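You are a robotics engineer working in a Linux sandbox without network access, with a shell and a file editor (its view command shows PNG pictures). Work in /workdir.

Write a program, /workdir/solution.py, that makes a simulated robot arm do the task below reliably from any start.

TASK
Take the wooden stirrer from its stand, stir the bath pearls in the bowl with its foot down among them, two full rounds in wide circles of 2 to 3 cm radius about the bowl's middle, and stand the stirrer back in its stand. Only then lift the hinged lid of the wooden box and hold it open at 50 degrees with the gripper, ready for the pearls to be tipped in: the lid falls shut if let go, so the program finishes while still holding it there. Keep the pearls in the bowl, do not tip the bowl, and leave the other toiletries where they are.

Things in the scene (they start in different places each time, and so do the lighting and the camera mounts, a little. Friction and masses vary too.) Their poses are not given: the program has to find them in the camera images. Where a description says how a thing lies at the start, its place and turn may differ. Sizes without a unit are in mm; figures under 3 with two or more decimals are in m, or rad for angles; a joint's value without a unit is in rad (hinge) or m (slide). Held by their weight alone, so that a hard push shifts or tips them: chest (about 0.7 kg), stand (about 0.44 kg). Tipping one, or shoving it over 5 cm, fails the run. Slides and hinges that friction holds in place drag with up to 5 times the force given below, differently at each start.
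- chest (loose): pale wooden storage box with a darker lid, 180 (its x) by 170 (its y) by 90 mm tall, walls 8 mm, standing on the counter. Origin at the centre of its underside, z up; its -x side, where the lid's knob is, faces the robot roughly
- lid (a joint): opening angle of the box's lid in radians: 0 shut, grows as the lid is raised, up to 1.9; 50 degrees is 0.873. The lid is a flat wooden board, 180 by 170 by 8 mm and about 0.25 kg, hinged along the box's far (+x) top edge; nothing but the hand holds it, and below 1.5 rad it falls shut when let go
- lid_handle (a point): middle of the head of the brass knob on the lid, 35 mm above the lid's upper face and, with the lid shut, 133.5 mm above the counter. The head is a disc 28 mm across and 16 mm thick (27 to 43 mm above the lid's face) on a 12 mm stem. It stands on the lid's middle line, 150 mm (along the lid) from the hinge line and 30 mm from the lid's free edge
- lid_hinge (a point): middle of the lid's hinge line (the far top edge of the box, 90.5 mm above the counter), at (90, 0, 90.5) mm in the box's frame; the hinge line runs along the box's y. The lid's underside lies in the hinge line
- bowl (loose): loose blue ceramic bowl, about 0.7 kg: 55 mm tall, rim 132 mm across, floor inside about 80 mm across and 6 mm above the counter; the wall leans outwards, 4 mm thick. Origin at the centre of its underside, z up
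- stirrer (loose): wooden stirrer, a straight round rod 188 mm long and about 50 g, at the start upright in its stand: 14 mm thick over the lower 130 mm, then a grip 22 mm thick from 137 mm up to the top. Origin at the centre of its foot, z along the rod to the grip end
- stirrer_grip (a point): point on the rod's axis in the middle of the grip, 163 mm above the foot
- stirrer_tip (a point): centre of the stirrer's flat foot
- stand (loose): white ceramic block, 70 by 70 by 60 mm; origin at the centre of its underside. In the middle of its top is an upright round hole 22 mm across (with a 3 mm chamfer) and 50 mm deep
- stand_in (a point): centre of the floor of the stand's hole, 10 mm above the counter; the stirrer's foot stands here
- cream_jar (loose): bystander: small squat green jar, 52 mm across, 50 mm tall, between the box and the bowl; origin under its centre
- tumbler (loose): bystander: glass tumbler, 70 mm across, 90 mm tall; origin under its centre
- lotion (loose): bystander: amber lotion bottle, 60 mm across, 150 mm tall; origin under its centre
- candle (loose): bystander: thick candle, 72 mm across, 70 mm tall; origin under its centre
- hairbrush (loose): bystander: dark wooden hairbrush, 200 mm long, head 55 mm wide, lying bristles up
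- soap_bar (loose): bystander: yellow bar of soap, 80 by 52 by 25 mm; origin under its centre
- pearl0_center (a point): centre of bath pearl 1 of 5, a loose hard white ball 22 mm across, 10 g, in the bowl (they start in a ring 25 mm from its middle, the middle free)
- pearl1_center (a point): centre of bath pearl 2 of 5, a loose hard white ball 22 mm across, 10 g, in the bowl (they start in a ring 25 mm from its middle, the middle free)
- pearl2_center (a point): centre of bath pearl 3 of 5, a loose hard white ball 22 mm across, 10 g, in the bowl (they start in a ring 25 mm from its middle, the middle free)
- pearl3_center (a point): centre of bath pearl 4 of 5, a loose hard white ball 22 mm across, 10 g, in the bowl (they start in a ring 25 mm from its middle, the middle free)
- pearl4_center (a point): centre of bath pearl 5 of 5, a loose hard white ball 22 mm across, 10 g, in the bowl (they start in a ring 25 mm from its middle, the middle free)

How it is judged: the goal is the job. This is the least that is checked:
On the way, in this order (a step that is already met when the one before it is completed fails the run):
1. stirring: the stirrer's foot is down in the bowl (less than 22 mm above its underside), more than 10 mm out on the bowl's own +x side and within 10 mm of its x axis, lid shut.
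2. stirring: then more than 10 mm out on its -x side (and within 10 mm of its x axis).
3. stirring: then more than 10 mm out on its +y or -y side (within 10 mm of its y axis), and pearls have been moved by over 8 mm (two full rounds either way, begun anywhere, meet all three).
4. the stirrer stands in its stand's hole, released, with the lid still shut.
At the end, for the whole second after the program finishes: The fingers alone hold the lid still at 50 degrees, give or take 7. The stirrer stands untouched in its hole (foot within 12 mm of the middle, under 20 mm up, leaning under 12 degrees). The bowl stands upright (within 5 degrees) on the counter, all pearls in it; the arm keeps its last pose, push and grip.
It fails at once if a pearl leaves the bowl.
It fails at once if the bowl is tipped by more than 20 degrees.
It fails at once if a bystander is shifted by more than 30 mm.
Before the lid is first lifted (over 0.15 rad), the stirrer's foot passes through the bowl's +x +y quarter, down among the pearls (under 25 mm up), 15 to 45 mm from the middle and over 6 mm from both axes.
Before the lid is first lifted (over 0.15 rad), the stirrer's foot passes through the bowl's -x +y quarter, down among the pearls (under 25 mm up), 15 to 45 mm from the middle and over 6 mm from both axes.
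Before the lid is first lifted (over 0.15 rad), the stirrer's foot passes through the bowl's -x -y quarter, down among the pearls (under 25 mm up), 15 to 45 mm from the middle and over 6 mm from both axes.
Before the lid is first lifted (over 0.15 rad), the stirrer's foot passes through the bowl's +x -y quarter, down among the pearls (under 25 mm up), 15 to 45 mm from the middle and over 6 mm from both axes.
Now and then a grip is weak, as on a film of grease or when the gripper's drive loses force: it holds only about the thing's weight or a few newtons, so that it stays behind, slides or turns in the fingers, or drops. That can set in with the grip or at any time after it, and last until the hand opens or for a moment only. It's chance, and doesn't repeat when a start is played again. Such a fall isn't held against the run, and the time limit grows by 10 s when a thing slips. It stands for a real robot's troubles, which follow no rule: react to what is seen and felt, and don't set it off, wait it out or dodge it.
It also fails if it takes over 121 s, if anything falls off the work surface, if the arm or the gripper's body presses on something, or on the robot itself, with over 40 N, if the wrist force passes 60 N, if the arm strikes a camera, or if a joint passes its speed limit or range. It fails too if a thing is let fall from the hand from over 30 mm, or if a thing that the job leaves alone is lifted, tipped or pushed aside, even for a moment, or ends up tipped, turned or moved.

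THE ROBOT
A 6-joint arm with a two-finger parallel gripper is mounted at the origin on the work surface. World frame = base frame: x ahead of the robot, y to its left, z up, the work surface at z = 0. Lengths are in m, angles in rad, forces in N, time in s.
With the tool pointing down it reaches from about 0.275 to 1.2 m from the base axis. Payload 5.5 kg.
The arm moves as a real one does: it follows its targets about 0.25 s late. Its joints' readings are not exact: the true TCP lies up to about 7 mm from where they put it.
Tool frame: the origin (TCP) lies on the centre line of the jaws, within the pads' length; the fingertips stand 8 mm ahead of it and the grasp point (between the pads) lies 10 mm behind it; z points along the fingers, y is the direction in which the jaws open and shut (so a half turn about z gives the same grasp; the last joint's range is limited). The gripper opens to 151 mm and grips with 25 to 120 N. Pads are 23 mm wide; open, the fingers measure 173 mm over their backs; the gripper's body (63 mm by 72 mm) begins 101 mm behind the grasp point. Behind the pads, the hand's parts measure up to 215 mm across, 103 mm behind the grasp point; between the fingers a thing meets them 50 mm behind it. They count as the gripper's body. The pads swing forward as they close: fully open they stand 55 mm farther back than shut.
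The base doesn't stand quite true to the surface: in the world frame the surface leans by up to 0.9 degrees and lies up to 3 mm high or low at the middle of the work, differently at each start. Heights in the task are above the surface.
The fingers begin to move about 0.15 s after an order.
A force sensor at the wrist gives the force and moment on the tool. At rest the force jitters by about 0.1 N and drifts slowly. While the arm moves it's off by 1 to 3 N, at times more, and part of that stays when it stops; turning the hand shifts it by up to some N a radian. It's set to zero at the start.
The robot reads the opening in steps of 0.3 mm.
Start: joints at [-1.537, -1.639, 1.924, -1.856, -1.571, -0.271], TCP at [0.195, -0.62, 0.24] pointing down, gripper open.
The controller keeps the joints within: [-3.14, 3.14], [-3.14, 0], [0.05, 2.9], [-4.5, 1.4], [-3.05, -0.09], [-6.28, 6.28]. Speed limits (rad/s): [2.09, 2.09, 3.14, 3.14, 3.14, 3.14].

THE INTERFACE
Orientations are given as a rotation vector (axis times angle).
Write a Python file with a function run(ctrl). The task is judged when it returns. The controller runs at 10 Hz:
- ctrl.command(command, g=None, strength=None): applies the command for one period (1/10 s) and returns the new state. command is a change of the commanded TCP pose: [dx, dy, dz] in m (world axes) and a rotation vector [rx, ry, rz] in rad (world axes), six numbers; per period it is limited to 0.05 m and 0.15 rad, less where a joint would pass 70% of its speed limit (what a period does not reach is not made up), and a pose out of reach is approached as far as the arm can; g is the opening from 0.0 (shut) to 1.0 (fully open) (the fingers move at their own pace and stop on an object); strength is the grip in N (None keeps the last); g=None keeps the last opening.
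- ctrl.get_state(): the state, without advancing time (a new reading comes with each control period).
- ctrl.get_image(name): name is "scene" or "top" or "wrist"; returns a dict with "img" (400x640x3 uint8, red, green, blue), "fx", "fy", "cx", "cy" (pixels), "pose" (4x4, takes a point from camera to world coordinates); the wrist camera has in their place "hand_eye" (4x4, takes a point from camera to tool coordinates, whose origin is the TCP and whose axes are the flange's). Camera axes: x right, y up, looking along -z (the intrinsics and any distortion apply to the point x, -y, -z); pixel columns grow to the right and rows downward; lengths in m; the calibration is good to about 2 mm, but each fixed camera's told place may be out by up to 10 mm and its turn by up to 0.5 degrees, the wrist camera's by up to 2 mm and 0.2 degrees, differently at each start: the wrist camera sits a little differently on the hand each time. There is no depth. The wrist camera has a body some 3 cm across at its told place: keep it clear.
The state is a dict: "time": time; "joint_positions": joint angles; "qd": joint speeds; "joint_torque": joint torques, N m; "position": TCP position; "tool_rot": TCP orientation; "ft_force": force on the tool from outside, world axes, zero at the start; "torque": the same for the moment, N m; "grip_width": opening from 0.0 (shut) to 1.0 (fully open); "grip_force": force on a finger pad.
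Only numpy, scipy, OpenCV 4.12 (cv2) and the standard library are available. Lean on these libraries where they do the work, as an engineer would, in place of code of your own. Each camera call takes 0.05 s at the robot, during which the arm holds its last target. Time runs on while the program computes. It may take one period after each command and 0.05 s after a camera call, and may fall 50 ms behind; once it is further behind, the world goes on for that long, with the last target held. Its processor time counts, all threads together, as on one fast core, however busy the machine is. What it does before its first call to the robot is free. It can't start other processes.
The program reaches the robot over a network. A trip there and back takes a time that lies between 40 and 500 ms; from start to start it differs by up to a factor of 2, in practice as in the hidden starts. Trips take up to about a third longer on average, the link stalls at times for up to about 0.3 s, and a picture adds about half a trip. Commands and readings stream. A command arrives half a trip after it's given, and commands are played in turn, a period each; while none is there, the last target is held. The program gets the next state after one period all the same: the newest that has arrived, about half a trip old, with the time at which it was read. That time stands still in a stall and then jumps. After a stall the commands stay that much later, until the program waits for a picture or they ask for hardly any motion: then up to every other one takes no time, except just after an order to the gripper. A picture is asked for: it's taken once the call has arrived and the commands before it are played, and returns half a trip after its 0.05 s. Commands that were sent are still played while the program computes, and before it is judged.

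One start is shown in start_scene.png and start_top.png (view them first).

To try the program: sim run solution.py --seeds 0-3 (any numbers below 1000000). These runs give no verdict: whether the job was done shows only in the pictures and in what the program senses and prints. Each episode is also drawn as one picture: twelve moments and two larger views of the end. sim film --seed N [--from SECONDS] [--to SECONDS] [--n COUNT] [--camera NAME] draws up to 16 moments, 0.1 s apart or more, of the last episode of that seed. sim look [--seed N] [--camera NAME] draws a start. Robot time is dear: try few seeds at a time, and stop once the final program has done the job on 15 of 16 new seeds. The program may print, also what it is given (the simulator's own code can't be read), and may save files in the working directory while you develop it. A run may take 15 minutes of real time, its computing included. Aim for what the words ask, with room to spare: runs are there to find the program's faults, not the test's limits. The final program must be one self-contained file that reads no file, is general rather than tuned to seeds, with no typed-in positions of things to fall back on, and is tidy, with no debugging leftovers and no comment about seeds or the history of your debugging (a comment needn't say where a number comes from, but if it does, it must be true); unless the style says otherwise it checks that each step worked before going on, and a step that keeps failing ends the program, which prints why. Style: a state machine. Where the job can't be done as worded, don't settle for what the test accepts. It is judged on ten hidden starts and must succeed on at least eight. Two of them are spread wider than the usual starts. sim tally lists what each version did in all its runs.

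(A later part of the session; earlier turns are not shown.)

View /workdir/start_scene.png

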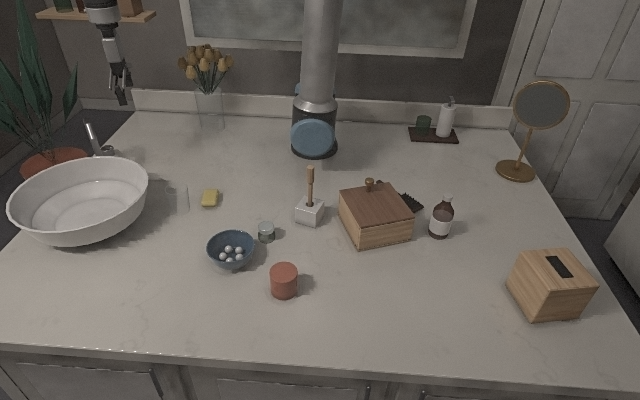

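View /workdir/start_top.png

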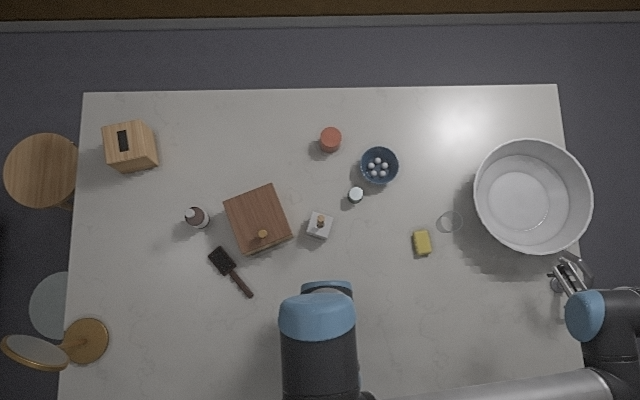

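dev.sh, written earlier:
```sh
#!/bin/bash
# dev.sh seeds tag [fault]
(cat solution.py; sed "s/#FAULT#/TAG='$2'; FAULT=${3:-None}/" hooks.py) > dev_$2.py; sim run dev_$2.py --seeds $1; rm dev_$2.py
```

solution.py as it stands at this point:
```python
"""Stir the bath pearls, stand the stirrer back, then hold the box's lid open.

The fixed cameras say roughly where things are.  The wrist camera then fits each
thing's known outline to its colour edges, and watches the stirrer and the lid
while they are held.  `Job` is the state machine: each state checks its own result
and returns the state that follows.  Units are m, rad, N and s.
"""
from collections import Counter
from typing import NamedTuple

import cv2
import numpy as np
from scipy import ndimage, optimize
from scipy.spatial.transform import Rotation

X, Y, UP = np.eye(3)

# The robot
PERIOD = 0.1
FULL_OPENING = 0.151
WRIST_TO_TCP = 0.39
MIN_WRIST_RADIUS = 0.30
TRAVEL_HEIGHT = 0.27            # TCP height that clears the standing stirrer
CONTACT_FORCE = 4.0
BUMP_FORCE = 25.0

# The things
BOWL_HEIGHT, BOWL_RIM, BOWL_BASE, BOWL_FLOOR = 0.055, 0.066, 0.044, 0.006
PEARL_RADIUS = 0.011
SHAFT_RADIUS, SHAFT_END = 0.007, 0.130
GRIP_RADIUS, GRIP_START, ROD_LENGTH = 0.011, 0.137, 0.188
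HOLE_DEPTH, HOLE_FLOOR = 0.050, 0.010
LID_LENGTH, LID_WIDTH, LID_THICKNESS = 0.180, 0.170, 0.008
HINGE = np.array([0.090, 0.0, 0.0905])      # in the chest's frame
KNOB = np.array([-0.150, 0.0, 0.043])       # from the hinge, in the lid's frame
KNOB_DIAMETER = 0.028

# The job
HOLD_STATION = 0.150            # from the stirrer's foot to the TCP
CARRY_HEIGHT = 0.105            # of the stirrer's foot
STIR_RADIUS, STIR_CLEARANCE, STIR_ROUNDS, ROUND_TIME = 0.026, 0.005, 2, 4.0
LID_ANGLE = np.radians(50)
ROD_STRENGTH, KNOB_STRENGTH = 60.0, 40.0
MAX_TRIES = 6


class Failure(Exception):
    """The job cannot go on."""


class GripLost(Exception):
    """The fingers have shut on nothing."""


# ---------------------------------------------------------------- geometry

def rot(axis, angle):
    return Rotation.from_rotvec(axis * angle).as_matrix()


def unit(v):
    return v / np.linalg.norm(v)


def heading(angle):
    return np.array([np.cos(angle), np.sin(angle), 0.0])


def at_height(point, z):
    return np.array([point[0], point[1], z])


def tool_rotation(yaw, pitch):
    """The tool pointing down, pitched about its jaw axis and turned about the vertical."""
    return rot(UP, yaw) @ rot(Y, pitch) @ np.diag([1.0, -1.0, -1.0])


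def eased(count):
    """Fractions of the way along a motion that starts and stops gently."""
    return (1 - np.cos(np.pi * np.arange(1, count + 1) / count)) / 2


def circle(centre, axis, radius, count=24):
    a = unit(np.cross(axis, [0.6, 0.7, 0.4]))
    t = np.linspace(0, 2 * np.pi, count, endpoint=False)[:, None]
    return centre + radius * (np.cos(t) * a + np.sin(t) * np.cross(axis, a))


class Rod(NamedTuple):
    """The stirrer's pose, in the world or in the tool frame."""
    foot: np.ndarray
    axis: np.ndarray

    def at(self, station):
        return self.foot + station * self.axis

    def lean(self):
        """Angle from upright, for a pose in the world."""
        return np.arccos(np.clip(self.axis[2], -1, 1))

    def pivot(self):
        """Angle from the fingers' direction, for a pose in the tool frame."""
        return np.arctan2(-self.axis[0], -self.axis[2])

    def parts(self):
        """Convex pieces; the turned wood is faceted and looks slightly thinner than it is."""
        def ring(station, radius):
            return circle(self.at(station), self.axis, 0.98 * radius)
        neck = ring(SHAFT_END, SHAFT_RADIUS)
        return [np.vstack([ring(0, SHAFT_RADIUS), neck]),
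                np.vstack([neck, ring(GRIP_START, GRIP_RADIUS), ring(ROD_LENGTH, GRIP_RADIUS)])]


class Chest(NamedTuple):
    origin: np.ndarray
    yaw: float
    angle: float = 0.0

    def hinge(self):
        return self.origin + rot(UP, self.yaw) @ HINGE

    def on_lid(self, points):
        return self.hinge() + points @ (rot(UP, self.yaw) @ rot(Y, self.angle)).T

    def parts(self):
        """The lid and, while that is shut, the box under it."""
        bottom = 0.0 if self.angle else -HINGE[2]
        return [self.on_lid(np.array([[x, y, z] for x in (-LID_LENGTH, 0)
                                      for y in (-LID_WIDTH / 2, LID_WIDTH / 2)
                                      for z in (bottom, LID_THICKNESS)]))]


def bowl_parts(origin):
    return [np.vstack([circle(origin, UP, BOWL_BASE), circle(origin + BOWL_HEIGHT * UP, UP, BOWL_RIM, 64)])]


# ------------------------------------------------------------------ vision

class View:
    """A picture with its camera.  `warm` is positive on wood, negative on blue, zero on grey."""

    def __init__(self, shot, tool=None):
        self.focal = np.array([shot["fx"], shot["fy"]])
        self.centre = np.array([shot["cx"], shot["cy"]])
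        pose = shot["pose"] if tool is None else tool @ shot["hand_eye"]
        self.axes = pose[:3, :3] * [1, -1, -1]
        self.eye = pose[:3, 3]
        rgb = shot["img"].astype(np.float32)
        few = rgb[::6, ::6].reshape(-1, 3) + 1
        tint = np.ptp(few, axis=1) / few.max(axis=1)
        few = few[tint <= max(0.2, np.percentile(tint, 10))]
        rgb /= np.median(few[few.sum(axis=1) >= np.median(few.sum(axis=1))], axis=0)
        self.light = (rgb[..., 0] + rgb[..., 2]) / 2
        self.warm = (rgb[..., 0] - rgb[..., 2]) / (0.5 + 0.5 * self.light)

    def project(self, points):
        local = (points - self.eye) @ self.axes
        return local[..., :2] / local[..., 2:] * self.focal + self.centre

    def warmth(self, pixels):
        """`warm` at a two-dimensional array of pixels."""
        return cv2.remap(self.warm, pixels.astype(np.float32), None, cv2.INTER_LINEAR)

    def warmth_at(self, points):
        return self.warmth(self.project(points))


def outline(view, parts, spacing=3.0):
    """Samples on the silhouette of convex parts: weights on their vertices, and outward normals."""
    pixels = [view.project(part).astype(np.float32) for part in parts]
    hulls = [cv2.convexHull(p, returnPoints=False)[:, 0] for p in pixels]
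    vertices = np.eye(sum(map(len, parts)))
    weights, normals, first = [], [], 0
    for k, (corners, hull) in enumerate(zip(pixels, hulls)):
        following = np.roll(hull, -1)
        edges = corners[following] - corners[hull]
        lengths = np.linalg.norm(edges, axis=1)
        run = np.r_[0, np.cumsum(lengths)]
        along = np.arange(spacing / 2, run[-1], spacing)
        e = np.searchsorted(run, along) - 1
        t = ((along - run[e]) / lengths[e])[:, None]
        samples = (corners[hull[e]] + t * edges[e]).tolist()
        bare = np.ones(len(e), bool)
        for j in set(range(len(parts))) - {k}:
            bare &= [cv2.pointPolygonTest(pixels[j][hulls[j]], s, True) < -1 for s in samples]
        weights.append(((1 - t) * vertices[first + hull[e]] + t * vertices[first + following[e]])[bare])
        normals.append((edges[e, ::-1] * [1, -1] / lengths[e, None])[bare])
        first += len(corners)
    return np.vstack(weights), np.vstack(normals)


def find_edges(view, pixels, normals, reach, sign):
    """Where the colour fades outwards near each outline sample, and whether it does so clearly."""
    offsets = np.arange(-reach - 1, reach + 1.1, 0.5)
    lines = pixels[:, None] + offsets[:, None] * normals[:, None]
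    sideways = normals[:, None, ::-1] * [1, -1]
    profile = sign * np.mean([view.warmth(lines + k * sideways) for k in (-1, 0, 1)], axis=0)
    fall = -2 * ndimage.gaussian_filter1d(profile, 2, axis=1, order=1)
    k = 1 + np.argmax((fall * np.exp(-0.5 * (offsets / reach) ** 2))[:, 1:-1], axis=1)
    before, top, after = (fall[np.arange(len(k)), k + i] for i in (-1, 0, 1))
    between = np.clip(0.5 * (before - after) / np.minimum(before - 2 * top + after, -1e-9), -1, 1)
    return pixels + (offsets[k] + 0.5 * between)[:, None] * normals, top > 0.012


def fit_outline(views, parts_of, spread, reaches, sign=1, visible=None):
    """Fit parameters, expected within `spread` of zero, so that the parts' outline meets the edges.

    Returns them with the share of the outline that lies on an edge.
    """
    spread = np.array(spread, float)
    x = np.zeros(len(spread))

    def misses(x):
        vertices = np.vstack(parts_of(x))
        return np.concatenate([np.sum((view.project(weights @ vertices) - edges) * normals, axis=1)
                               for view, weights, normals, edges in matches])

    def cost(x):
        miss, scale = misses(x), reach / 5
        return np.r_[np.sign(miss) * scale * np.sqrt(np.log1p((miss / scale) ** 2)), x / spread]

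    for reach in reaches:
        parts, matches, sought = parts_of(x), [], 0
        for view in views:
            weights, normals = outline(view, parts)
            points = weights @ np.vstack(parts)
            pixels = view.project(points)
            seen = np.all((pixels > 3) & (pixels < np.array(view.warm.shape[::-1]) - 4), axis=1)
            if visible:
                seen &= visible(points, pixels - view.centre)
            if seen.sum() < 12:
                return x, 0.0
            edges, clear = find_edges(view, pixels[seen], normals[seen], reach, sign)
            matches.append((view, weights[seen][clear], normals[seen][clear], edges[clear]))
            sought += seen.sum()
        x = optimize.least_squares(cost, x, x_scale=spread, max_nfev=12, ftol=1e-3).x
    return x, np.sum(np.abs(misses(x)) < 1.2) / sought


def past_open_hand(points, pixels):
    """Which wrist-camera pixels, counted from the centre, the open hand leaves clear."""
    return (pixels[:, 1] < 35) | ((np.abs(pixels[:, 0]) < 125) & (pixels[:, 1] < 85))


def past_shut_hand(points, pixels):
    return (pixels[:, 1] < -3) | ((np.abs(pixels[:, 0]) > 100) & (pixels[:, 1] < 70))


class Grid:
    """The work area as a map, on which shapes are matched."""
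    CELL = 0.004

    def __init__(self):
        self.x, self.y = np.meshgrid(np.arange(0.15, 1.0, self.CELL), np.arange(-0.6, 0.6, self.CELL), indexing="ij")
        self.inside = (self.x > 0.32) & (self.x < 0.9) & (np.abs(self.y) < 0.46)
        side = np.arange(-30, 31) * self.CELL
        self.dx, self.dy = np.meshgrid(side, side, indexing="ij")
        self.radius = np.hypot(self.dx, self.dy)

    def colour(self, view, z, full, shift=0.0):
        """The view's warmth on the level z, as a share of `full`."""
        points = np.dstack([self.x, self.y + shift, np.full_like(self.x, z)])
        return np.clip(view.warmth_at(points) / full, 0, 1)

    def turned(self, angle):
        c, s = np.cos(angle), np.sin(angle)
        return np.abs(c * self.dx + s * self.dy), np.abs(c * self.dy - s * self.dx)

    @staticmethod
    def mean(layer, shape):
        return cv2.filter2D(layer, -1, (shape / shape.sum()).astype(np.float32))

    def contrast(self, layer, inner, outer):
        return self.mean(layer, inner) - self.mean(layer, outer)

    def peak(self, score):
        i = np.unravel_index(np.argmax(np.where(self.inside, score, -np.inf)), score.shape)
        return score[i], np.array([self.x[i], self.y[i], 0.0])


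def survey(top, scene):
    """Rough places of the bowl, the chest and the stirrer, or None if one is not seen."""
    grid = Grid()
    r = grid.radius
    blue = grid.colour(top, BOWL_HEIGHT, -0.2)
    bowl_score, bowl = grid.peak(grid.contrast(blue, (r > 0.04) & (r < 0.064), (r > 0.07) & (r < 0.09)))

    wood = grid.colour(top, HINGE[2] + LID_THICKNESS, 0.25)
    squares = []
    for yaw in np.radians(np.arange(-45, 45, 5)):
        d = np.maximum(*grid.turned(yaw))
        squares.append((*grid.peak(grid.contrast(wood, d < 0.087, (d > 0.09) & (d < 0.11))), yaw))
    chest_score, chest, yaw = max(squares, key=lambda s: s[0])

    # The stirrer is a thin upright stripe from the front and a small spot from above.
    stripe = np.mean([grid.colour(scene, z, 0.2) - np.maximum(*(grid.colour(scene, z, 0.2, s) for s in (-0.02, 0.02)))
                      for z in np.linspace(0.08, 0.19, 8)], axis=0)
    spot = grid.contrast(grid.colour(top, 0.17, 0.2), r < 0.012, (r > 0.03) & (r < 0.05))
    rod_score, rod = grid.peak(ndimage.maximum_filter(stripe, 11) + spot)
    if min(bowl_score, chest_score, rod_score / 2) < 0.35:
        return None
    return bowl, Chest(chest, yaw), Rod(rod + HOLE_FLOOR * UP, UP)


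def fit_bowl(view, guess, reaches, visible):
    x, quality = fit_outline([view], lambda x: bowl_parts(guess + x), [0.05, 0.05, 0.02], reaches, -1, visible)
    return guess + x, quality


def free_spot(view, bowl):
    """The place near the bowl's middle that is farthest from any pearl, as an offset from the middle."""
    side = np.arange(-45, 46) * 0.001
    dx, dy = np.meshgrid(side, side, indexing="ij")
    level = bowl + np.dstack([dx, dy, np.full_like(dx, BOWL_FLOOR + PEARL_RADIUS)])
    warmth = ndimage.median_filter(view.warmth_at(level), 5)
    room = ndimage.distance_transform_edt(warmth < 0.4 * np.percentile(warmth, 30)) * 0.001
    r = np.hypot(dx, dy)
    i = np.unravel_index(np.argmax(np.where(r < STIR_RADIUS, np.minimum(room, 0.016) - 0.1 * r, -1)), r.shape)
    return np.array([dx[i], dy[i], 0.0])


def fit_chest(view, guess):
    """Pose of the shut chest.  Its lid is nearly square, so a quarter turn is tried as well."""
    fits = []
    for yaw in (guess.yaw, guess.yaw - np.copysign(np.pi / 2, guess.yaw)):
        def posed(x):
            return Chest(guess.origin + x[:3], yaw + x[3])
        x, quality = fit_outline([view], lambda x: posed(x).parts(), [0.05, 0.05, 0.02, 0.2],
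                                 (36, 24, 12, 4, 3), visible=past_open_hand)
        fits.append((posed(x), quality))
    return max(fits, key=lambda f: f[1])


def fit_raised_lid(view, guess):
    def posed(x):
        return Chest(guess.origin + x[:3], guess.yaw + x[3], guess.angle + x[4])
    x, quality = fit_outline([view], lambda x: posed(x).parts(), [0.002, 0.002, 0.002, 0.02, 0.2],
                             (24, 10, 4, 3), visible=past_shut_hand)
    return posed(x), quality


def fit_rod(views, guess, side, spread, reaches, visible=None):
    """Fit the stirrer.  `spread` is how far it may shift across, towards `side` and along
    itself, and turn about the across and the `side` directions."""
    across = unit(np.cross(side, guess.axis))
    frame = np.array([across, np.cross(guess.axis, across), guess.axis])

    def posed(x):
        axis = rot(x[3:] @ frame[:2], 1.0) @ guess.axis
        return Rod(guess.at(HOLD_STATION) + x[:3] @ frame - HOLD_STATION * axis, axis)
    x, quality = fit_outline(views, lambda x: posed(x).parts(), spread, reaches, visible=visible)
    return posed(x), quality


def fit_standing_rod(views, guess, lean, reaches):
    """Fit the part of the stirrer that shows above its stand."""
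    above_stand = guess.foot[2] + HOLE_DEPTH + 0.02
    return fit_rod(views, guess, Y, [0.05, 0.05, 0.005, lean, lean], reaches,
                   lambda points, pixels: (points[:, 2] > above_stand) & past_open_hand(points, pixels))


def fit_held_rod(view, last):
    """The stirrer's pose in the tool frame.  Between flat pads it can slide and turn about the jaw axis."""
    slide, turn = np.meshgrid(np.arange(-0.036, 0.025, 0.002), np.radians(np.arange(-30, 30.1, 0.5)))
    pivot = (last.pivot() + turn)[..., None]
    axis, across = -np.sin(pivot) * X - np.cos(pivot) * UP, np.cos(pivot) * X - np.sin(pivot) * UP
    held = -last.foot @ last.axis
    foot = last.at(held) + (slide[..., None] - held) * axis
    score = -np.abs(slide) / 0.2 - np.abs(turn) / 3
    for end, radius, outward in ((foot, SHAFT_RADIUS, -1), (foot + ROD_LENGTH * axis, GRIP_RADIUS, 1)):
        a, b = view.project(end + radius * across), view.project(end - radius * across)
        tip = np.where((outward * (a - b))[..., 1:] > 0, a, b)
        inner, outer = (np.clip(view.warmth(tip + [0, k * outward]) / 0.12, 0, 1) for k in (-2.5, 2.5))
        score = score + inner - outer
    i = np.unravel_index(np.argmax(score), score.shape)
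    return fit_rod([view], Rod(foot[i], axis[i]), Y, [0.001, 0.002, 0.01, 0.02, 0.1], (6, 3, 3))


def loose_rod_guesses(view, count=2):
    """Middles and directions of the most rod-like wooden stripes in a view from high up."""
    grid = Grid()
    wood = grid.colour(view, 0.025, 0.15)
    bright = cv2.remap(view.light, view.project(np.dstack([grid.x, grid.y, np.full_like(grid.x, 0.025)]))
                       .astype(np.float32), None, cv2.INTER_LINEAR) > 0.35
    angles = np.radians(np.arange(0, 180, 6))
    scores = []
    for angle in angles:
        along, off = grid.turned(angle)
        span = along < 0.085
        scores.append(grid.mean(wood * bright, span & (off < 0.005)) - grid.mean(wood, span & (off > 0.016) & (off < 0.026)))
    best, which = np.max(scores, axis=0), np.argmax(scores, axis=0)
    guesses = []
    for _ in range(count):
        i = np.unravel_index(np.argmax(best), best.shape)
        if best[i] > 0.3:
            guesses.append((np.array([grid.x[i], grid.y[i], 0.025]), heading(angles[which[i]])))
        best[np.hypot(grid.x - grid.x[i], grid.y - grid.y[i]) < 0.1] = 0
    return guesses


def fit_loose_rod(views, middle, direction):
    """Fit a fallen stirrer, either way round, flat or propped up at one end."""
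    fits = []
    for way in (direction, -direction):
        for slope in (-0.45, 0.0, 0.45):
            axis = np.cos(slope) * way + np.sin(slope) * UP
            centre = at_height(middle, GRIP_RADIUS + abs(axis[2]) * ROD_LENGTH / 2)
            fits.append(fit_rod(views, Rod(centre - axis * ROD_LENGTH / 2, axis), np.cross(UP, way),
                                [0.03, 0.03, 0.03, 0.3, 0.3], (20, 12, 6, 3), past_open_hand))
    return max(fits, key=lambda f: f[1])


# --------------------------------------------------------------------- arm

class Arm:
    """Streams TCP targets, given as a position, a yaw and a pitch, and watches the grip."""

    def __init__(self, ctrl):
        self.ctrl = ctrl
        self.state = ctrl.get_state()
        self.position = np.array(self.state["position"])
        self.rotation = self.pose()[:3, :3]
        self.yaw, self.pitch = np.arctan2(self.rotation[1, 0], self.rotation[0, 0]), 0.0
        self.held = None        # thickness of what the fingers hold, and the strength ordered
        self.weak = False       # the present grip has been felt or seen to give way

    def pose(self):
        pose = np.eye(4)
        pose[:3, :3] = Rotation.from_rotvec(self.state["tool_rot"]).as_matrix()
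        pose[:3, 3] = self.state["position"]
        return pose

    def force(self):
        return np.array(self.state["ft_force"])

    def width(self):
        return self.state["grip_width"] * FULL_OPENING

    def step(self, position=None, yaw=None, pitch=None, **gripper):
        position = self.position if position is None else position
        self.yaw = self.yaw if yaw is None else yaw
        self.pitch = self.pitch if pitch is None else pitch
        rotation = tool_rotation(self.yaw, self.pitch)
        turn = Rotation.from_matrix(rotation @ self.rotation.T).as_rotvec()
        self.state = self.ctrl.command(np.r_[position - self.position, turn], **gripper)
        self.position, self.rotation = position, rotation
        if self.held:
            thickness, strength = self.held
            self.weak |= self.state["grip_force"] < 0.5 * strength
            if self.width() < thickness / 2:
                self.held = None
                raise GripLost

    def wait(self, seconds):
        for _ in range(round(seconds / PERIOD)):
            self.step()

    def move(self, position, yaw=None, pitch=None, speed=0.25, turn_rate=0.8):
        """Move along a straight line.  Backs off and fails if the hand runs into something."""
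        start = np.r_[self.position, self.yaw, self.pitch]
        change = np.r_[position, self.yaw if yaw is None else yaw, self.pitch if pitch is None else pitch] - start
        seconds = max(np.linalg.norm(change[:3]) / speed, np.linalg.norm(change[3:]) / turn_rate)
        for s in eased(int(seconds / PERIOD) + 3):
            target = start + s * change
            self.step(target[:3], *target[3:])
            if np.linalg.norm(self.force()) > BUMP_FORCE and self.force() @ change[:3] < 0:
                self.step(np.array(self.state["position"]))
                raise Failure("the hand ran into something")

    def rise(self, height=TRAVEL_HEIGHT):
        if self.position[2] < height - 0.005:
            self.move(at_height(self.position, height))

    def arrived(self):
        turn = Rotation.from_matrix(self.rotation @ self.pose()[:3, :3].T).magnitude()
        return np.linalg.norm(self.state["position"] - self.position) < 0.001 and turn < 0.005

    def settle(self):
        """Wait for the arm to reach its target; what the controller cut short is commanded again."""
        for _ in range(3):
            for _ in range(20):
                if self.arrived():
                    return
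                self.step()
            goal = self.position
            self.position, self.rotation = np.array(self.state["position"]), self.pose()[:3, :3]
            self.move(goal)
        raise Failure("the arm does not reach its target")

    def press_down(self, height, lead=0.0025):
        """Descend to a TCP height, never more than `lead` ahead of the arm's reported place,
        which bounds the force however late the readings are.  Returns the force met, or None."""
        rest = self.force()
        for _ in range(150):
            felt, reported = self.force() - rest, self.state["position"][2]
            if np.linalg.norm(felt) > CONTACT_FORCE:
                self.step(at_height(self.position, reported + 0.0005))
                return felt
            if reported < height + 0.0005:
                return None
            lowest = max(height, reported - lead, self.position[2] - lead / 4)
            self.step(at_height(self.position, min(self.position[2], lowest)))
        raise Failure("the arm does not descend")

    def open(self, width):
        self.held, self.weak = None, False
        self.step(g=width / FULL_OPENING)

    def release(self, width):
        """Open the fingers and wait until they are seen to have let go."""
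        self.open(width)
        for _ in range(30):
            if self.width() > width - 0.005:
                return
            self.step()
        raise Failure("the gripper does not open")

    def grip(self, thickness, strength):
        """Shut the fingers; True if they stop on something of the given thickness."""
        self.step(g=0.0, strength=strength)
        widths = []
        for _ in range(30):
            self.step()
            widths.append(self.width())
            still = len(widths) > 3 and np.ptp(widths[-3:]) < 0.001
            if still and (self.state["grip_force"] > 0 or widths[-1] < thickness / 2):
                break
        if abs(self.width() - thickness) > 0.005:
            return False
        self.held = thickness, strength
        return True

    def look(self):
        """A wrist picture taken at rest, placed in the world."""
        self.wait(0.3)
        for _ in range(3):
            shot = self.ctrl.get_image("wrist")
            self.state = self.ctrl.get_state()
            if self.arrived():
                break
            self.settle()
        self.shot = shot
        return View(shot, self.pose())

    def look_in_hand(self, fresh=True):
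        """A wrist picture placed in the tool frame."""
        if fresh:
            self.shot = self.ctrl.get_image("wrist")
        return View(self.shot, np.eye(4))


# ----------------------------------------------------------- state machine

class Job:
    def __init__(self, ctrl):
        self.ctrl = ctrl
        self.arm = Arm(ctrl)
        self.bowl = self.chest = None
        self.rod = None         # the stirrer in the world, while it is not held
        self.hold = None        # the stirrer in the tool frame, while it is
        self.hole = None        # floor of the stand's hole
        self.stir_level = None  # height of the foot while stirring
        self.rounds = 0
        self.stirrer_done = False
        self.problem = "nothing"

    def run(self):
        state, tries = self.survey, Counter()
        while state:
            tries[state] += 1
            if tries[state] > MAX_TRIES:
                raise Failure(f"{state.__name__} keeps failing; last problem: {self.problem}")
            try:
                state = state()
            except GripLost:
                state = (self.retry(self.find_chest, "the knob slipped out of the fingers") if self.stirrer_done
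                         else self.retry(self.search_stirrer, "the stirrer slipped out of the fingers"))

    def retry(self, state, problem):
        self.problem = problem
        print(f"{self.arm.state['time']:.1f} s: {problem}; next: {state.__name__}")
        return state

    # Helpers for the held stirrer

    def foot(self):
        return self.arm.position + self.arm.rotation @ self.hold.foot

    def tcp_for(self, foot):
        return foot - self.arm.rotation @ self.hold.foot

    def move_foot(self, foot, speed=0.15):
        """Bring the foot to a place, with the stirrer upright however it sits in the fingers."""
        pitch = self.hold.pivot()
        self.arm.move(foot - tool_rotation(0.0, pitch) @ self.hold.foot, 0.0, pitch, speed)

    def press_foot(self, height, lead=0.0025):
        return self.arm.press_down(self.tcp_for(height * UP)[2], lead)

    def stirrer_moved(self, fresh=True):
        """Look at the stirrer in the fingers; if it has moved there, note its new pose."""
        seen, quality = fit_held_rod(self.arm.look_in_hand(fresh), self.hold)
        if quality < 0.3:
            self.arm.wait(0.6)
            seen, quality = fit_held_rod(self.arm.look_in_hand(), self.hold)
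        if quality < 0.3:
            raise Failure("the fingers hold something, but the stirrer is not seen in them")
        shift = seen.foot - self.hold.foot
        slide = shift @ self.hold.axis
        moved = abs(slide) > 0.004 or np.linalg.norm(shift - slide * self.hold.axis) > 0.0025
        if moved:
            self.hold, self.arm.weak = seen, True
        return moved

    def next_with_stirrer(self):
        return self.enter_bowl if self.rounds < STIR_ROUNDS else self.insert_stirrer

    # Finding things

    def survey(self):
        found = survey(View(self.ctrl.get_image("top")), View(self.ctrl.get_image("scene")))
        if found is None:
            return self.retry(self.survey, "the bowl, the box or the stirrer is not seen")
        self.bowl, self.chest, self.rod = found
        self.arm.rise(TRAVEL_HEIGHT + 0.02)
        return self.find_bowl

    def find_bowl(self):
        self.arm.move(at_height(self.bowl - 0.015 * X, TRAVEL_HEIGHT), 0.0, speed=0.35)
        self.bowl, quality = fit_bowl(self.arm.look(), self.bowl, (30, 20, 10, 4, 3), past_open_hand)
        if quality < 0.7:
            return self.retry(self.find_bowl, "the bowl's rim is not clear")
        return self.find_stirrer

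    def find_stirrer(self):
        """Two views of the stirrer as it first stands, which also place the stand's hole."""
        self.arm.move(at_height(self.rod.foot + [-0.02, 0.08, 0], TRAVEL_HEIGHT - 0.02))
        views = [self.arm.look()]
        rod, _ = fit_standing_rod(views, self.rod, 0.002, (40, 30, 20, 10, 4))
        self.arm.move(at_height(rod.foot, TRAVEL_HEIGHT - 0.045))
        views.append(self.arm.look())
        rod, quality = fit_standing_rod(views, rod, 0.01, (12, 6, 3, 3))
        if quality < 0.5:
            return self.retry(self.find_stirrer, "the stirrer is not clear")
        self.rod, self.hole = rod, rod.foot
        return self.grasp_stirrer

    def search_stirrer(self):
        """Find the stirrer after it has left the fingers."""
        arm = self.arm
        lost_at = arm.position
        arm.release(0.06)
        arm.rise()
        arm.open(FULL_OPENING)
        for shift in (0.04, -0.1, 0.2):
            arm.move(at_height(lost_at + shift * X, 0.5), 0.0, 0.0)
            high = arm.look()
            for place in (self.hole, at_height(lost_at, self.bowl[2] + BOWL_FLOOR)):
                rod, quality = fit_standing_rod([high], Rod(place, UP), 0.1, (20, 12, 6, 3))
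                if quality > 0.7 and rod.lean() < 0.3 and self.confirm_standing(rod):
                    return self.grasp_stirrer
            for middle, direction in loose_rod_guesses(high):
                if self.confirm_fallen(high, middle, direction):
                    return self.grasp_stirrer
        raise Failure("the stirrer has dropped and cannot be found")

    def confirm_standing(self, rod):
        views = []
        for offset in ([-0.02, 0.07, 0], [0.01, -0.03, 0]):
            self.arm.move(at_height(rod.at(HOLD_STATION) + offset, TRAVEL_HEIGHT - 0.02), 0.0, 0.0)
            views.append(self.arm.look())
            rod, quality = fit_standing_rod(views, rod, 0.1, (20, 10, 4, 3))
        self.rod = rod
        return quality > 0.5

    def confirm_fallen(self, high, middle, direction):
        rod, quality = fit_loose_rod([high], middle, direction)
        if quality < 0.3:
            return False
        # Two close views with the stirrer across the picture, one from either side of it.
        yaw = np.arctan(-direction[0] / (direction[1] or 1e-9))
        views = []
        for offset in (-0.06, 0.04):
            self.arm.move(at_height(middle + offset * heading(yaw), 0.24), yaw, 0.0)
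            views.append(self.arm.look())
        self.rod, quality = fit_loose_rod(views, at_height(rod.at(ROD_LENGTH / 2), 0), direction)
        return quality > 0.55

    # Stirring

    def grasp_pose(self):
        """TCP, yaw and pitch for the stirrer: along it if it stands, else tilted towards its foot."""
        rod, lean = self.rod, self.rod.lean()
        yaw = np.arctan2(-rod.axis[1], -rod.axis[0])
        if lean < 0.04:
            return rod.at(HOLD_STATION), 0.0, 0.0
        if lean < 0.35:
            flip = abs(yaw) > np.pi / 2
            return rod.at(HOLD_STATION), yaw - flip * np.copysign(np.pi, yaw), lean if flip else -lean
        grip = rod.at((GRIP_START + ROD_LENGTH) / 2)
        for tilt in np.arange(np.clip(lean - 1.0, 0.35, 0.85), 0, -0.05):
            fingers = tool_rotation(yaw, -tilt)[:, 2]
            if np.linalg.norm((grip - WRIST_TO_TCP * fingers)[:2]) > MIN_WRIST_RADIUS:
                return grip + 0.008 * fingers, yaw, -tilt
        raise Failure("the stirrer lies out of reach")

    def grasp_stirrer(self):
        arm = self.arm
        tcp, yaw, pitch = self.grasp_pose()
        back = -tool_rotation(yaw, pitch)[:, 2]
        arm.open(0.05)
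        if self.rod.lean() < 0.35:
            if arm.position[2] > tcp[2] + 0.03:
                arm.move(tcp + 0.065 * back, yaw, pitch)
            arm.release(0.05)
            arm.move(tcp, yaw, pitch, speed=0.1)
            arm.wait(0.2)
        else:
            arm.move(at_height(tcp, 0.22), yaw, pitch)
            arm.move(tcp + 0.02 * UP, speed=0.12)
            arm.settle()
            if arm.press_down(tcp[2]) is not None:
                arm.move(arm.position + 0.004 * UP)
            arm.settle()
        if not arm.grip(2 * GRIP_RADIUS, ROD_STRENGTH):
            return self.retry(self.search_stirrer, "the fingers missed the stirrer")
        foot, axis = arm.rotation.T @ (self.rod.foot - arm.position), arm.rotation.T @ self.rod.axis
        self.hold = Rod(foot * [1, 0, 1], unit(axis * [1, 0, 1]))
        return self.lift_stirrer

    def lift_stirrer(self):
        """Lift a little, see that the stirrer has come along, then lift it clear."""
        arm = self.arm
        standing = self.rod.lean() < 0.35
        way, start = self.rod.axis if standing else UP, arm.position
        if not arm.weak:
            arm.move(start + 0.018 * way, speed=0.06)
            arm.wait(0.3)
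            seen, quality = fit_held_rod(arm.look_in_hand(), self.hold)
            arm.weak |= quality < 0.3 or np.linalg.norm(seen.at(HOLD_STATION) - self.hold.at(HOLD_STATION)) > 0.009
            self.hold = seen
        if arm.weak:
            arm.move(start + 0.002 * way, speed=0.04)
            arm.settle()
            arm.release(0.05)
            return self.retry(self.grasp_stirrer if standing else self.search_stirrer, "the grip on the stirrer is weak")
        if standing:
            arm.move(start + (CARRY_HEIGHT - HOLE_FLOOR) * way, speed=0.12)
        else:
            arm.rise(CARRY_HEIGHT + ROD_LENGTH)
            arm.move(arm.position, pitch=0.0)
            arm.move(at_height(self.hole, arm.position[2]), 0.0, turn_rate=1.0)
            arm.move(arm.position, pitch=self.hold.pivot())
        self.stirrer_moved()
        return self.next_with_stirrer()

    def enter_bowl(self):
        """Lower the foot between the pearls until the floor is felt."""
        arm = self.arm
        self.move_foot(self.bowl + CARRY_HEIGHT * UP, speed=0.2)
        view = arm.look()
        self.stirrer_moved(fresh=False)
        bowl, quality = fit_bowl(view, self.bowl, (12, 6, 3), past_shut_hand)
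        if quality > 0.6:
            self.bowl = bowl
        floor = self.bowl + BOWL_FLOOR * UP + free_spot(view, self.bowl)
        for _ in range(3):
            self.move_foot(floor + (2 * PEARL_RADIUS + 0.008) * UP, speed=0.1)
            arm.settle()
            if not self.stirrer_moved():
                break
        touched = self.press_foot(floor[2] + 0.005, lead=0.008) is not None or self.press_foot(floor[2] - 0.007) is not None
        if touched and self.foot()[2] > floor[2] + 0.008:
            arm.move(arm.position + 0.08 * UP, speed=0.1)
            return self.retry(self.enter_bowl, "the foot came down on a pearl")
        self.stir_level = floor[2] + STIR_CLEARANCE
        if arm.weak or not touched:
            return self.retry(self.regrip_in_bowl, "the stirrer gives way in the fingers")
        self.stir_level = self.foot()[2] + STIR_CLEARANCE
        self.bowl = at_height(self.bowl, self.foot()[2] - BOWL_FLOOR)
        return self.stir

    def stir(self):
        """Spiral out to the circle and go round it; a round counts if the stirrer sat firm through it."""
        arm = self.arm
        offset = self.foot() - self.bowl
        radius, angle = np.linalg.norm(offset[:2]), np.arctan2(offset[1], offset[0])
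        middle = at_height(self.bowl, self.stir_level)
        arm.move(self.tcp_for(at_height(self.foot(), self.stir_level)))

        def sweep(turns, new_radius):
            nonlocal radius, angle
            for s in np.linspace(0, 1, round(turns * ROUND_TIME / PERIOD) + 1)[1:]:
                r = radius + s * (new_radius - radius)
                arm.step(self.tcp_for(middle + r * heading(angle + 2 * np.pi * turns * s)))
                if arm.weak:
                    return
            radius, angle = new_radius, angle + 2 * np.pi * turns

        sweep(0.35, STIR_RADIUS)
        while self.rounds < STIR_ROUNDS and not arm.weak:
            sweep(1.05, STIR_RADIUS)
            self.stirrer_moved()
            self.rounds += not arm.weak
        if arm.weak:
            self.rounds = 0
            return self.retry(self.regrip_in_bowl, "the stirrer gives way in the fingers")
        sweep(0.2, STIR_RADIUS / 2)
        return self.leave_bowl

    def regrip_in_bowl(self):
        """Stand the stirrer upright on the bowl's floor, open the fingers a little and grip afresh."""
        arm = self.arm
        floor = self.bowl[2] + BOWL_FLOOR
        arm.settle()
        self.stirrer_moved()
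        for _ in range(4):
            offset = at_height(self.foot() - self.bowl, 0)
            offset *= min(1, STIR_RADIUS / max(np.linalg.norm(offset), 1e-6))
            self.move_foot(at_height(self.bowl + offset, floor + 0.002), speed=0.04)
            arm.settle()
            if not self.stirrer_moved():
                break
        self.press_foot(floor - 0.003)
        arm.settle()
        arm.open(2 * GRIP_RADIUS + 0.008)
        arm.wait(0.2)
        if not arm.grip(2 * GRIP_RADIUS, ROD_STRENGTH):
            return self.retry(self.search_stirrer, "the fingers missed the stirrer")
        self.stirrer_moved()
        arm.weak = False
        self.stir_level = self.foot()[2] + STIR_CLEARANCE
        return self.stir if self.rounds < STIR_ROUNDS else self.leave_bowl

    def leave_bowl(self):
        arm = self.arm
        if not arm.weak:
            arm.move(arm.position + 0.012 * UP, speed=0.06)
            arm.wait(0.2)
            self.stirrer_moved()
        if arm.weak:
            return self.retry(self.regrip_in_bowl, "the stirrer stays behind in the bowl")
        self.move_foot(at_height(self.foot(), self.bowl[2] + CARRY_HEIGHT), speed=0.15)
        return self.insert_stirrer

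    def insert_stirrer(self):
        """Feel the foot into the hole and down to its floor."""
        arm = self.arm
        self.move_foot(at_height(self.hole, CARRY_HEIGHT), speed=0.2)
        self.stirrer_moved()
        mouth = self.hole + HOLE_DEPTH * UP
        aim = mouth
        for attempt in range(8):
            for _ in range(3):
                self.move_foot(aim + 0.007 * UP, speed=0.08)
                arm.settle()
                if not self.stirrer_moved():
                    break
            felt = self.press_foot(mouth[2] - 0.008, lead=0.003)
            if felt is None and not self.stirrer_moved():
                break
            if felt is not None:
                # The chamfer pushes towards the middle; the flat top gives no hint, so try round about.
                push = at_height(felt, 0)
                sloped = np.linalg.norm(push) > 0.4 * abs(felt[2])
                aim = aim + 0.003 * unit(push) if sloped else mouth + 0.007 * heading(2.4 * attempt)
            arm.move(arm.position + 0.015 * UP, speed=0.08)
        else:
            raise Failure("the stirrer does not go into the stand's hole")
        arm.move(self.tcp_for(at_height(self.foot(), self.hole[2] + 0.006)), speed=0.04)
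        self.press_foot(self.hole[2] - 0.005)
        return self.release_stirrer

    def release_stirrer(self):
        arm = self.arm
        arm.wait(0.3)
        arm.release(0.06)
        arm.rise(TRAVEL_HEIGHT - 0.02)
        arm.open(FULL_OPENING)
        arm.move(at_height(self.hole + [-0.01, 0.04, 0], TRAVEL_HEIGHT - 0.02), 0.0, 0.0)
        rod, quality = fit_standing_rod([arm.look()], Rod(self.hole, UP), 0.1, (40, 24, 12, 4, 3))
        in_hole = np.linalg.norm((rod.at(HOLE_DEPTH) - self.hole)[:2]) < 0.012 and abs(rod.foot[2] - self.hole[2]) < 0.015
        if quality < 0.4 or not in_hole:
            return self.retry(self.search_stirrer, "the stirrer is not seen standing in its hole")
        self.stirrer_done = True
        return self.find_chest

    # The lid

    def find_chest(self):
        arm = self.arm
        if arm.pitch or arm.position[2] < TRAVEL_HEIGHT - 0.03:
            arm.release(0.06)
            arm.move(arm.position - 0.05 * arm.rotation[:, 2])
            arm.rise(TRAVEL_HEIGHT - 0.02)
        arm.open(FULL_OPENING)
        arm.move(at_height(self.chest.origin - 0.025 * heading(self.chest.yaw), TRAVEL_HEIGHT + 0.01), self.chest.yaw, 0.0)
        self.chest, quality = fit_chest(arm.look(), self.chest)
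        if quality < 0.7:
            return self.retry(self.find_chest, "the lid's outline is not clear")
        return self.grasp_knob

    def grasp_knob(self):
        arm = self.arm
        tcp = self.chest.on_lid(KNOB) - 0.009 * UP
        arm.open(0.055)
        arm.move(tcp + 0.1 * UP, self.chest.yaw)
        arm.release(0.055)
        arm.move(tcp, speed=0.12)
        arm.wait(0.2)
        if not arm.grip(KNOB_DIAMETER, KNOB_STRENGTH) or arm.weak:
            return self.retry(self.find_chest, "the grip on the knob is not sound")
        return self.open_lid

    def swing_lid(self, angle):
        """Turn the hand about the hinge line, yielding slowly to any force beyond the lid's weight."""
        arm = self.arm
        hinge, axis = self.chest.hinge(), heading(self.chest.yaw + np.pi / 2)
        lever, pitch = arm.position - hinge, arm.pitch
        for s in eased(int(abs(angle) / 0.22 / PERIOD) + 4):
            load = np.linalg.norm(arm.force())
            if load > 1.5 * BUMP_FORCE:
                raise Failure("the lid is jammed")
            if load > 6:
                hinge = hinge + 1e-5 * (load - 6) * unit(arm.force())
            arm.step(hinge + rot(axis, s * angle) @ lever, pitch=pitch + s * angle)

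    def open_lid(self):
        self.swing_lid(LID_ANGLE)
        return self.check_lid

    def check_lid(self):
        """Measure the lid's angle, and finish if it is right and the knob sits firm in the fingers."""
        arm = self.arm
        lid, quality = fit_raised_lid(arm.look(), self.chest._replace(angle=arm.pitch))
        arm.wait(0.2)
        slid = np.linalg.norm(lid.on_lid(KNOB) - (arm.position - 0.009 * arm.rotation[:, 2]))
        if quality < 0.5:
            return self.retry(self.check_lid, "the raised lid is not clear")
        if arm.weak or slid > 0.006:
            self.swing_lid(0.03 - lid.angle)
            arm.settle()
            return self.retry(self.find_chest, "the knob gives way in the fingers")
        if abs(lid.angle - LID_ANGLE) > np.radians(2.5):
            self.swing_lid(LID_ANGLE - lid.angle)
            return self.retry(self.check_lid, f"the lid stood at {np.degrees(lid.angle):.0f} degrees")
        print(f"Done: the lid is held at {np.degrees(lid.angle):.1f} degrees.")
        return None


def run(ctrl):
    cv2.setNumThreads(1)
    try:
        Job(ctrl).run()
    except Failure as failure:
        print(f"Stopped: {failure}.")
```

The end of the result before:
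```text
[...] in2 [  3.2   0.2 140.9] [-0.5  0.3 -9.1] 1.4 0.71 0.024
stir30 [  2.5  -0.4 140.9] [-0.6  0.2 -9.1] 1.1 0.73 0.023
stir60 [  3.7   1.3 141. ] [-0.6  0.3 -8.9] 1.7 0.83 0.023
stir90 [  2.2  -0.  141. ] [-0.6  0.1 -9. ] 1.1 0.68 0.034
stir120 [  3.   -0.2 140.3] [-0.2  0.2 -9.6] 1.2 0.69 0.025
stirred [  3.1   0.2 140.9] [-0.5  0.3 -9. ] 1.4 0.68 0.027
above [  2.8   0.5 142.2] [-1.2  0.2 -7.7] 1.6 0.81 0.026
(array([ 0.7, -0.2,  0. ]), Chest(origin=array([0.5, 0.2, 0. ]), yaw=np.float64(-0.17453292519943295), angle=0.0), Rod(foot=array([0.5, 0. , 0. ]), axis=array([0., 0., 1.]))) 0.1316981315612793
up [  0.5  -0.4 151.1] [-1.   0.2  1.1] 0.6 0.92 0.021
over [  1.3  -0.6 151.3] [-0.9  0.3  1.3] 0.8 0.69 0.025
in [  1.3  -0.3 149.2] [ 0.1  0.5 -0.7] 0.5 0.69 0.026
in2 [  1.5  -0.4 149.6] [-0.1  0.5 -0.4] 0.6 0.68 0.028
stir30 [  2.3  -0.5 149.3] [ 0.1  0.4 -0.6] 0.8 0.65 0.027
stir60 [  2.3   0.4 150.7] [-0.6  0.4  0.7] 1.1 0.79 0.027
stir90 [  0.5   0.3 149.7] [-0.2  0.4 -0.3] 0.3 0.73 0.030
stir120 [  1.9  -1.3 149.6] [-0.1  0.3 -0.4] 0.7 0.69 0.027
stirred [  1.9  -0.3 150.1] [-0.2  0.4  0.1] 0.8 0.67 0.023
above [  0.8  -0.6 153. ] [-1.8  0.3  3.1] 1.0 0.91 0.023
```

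```bash
cd /workdir; python3 - <<'E'
s=open('solution.py').read()
old=s[s.index('        seen, quality = fit_held_rod(self.arm.look_in_hand(fresh), self.hold)'):s.index('        if moved:\n')]
new='''        view = self.arm.look_in_hand(fresh)
        seen, quality = fit_held_rod(view, self.hold)
        if quality < 0.3:
            self.arm.wait(0.6)
            seen, quality = fit_held_rod(self.arm.look_in_hand(), self.hold)
        if quality < 0.3:
            raise Failure("the fingers hold something, but the stirrer is not seen in them")
        moved = max(np.linalg.norm(view.project(seen.at(end)) - view.project(self.hold.at(end)))
                    for end in (0, ROD_LENGTH)) > 3.0
'''
s=s.replace(old,new).replace("[0.001, 0.002, 0.01, 0.02, 0.1]","[0.0005, 0.002, 0.01, 0.02, 0.1]")
open('solution.py','w').write(s)
E
./dev.sh 0-1 a
```

```text
seed 0: stopped at 121.01 s: out of time (121.01 s, 2.18 s of it while the program computed)
  peaks (forces smoothed over 0.04 s; joint_speed as a share of its limit): {'wrist_N': 19.86, 'joint_speed': 0.48}
  printed:
    [0.0] survey
    [1.4] find_bowl
          fit_bowl [ 0.6227 -0.1932  0.0015] q=1.00
          maxF 4.4
    [4.2] find_stirrer
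          fit_standing_rod [444.756  -58.4213   4.1853] ax [ 0.0003 -0.0001  1.    ] q=1.00
          fit_standing_rod [443.5324 -58.9517   0.0906] ax [ 0.003  -0.0033  1.    ] q=0.99
    [7.8] grasp_stirrer
          maxF 7.2
    [10.3] lift_stirrer
          fit_held_rod [  1.9  -2.  146.2] piv 0.6 q=0.80
          fit_held_rod [  5.3  -1.4 147.2] piv 1.9 q=0.86
          maxF 7.5
    [12.6] enter_bowl
          fit_held_rod [  4.5  -1.9 146.2] piv 1.4 q=0.75
          fit_bowl [ 0.6223 -0.1964  0.0024] q=1.00
          free_spot [0. 0. 0.]
          fit_held_rod [  4.1  -1.3 145.6] piv 1.2 q=0.69
          press 0.0 above limit None
          press 0.0 above limit None
    23.5 s: the stirrer gives way in the fingers; next: regrip_in_bowl
    [23.5] regrip_in_bowl
          fit_held_rod [  3.6  -1.8 145.5] piv 1.1 q=0.66
          fit_held_rod [  3.5  -1.8 145.6] piv 1.0 q=0.71
          press 0.0 above limit None
    28.4 s: the fingers missed the stirrer; next: search_stirrer
          maxF 11.4
    [28.4] search_stirrer
          fit_standing_rod [443.5324 -58.9517   0.0906] ax [0. 0. 1.] q=0.00
          fit_standing_rod [ 637.0271 -245.6147   11.3453] ax [0.0505 0.1936 0.9798] q=0.61
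          loose_rod_guesses [(array([ 0.762, -0.252,  0.025]), array([-0.9781,  0.2079,  0.    ])), (array([0.454, 0.404, 0.025]), array([-0.9781,  0.2079,  0.    ]))]
          fit_loose_rod [ 670.9174 -227.166    56.1414] ax [ 0.9368 -0.2555 -0.2389] q=1.00
          fit_loose_rod [ 672.6805 -231.0414   62.3628] ax [ 0.9359 -0.2453 -0.2528] q=1.00
          maxF 5.2
    [37.7] grasp_stirrer
          press 1.4 above limit [ 0.0879 -0.3102  4.5136]
          maxF 8.1
    [50.3] lift_stirrer
          fit_held_rod [131.3   1.8  85.9] piv 56.5 q=0.84
          fit_held_rod [127.4   2.2  91.9] piv 53.8 q=0.80
          maxF 3.7
    [58.9] enter_bowl
          fit_held_rod [128.5   2.3  91.5] piv 54.2 q=0.80
          fit_bowl [ 0.6259 -0.196   0.0059] q=0.86
          free_spot [0. 0. 0.]
          fit_held_rod [133.3   2.7  81.8] piv 58.3 q=0.76
          fit_held_rod [140.8   3.5  70.2] piv 63.8 q=0.77
          fit_held_rod [139.6   3.2  70.7] piv 63.8 q=0.86
          press 0.0 above limit None
          press 7.8 above limit [0.2088 0.0716 4.2412]
    71.5 s: the stirrer gives way in the fingers; next: regrip_in_bowl
          maxF 7.2
    [71.5] regrip_in_bowl
          fit_held_rod [141.9   3.4  64.5] piv 66.3 q=0.86
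          fit_held_rod [141.8   3.3  68.2] piv 65.5 q=0.86
          press 4.8 above limit [ 0.269  -0.1152  4.2649]
    75.6 s: the fingers missed the stirrer; next: search_stirrer
          maxF 17.3
    [75.6] search_stirrer
          fit_standing_rod [443.5324 -58.9517   0.0906] ax [0. 0. 1.] q=0.00
          fit_standing_rod [ 647.4783 -227.633    11.7496] ax [-0.0072  0.0637  0.9979] q=0.87
          fit_standing_rod [ 636.1635 -206.2085   10.8249] ax [0.0038 0.0059 1.    ] q=0.34
          fit_standing_rod [ 688.4252 -193.3148   25.9539] ax [-0.2713 -0.0503  0.9612] q=0.21
          loose_rod_guesses [(array([ 0.786, -0.18 ,  0.025]), array([0.9781, 0.2079, 0.    ])), (array([0.486, 0.404, 0.025]), array([-0.9781,  0.2079,  0.    ]))]
          fit_loose_rod [ 697.7755 -195.4642  108.5893] ax [ 0.9228  0.1465 -0.3562] q=1.00
          fit_loose_rod [ 690.403  -192.1987    3.4812] ax [0.9888 0.1467 0.0278] q=0.97
    [88.3] grasp_stirrer
          press 15.1 above limit [-1.212   1.0354  5.6863]
          maxF 19.4
    [97.7] lift_stirrer
          fit_held_rod [126.2  -1.4  99.4] piv 56.0 q=0.86
          fit_held_rod [123.1  -1.  103.2] piv 53.9 q=0.81
          maxF 4.5
    [105.9] enter_bowl
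          fit_held_rod [126.2  -0.9 101.2] piv 54.9 q=0.83
          fit_bowl [ 0.6234 -0.1962  0.0041] q=0.87
          free_spot [0. 0. 0.]
          fit_held_rod [136.8   0.3  77.2] piv 64.5 q=0.70
          fit_held_rod [137.2   0.1  81.9] piv 63.3 q=0.73
          fit_held_rod [135.7   0.1  79. ] piv 64.2 q=0.69
          press 0.0 above limit None
          press 11.6 above limit [0.8393 0.3075 6.7679]
    117.5 s: the stirrer gives way in the fingers; next: regrip_in_bowl
          maxF 13.2
    [117.5] regrip_in_bowl
          fit_held_rod [138.2   0.   77.2] piv 65.5 q=0.77
          fit_held_rod [126.8  -1.1 100.6] piv 56.2 q=0.71
          maxF 7.1
seed 1: ran (64.43 s, 0.22 s of it while the program computed)
  peaks (forces smoothed over 0.04 s; joint_speed as a share of its limit): {'wrist_N': 17.96, 'joint_speed': 0.51}
  printed:
    [0.0] survey
    [1.4] find_bowl
          fit_bowl [ 0.6495  0.1588 -0.0021] q=1.00
          maxF 4.3
    [5.6] find_stirrer
          fit_standing_rod [494.0314  92.9121   4.1751] ax [ 0.0006 -0.0003  1.    ] q=1.00
          fit_standing_rod [493.1888  93.6308   6.0515] ax [ 0.0085 -0.0001  1.    ] q=0.93
    [9.4] grasp_stirrer
          maxF 7.0
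    [11.9] lift_stirrer
          fit_held_rod [ -1.7  -2.4 147.9] piv -0.6 q=0.81
          fit_held_rod [ -0.8  -2.3 148.7] piv -0.2 q=0.91
          maxF 7.2
    [14.1] enter_bowl
          fit_held_rod [ -0.3  -2.3 148.7] piv -0.0 q=0.88
          fit_bowl [ 0.6492  0.1589 -0.0015] q=1.00
          free_spot [2. 0. 0.]
          fit_held_rod [ -0.4  -2.2 148.3] piv -0.1 q=0.91
          press 0.0 above limit None
          press 6.5 above limit [-0.1566  0.674   6.2282]
          maxF 10.0
    [24.1] stir
          fit_held_rod [  0.1  -2.6 147.8] piv 0.0 q=0.80
          fit_held_rod [ -0.3  -2.2 148.2] piv -0.1 q=0.78
          maxF 18.6
    [35.9] leave_bowl
          fit_held_rod [ -0.2  -2.4 148.2] piv -0.1 q=0.87
    [37.9] insert_stirrer
          fit_held_rod [ -1.5  -1.9 148.4] piv -0.4 q=0.93
          fit_held_rod [ -1.1  -2.3 148.5] piv -0.3 q=0.93
          press 0.0 above limit None
          fit_held_rod [ -1.8  -2.1 148.2] piv -0.6 q=0.86
          press 8.2 above limit [-0.3347  1.2928  6.1026]
          maxF 10.2
    [48.6] release_stirrer
          fit_standing_rod [491.4943  91.179    4.7538] ax [0.0069 0.0075 0.9999] q=0.91
          maxF 18.0
    [52.3] find_chest
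          fit_chest [ 0.5691 -0.1909  0.0019] 0.286 q=1.00
          maxF 3.4
    [54.7] grasp_knob
          maxF 9.1
    [57.6] open_lid
          maxF 9.0
    [61.8] check_lid
          fit_raised_lid [5.1834 2.0077 0.6851] 48.3 q=0.93
    Done: the lid is held at 48.3 degrees.
    /workdir/data/r_386_a.pkl
seed 0 drawn, picture: /workdir/pics/film_7_0.png
seed 1 drawn, picture: /workdir/pics/film_7_1.png
2 run
```

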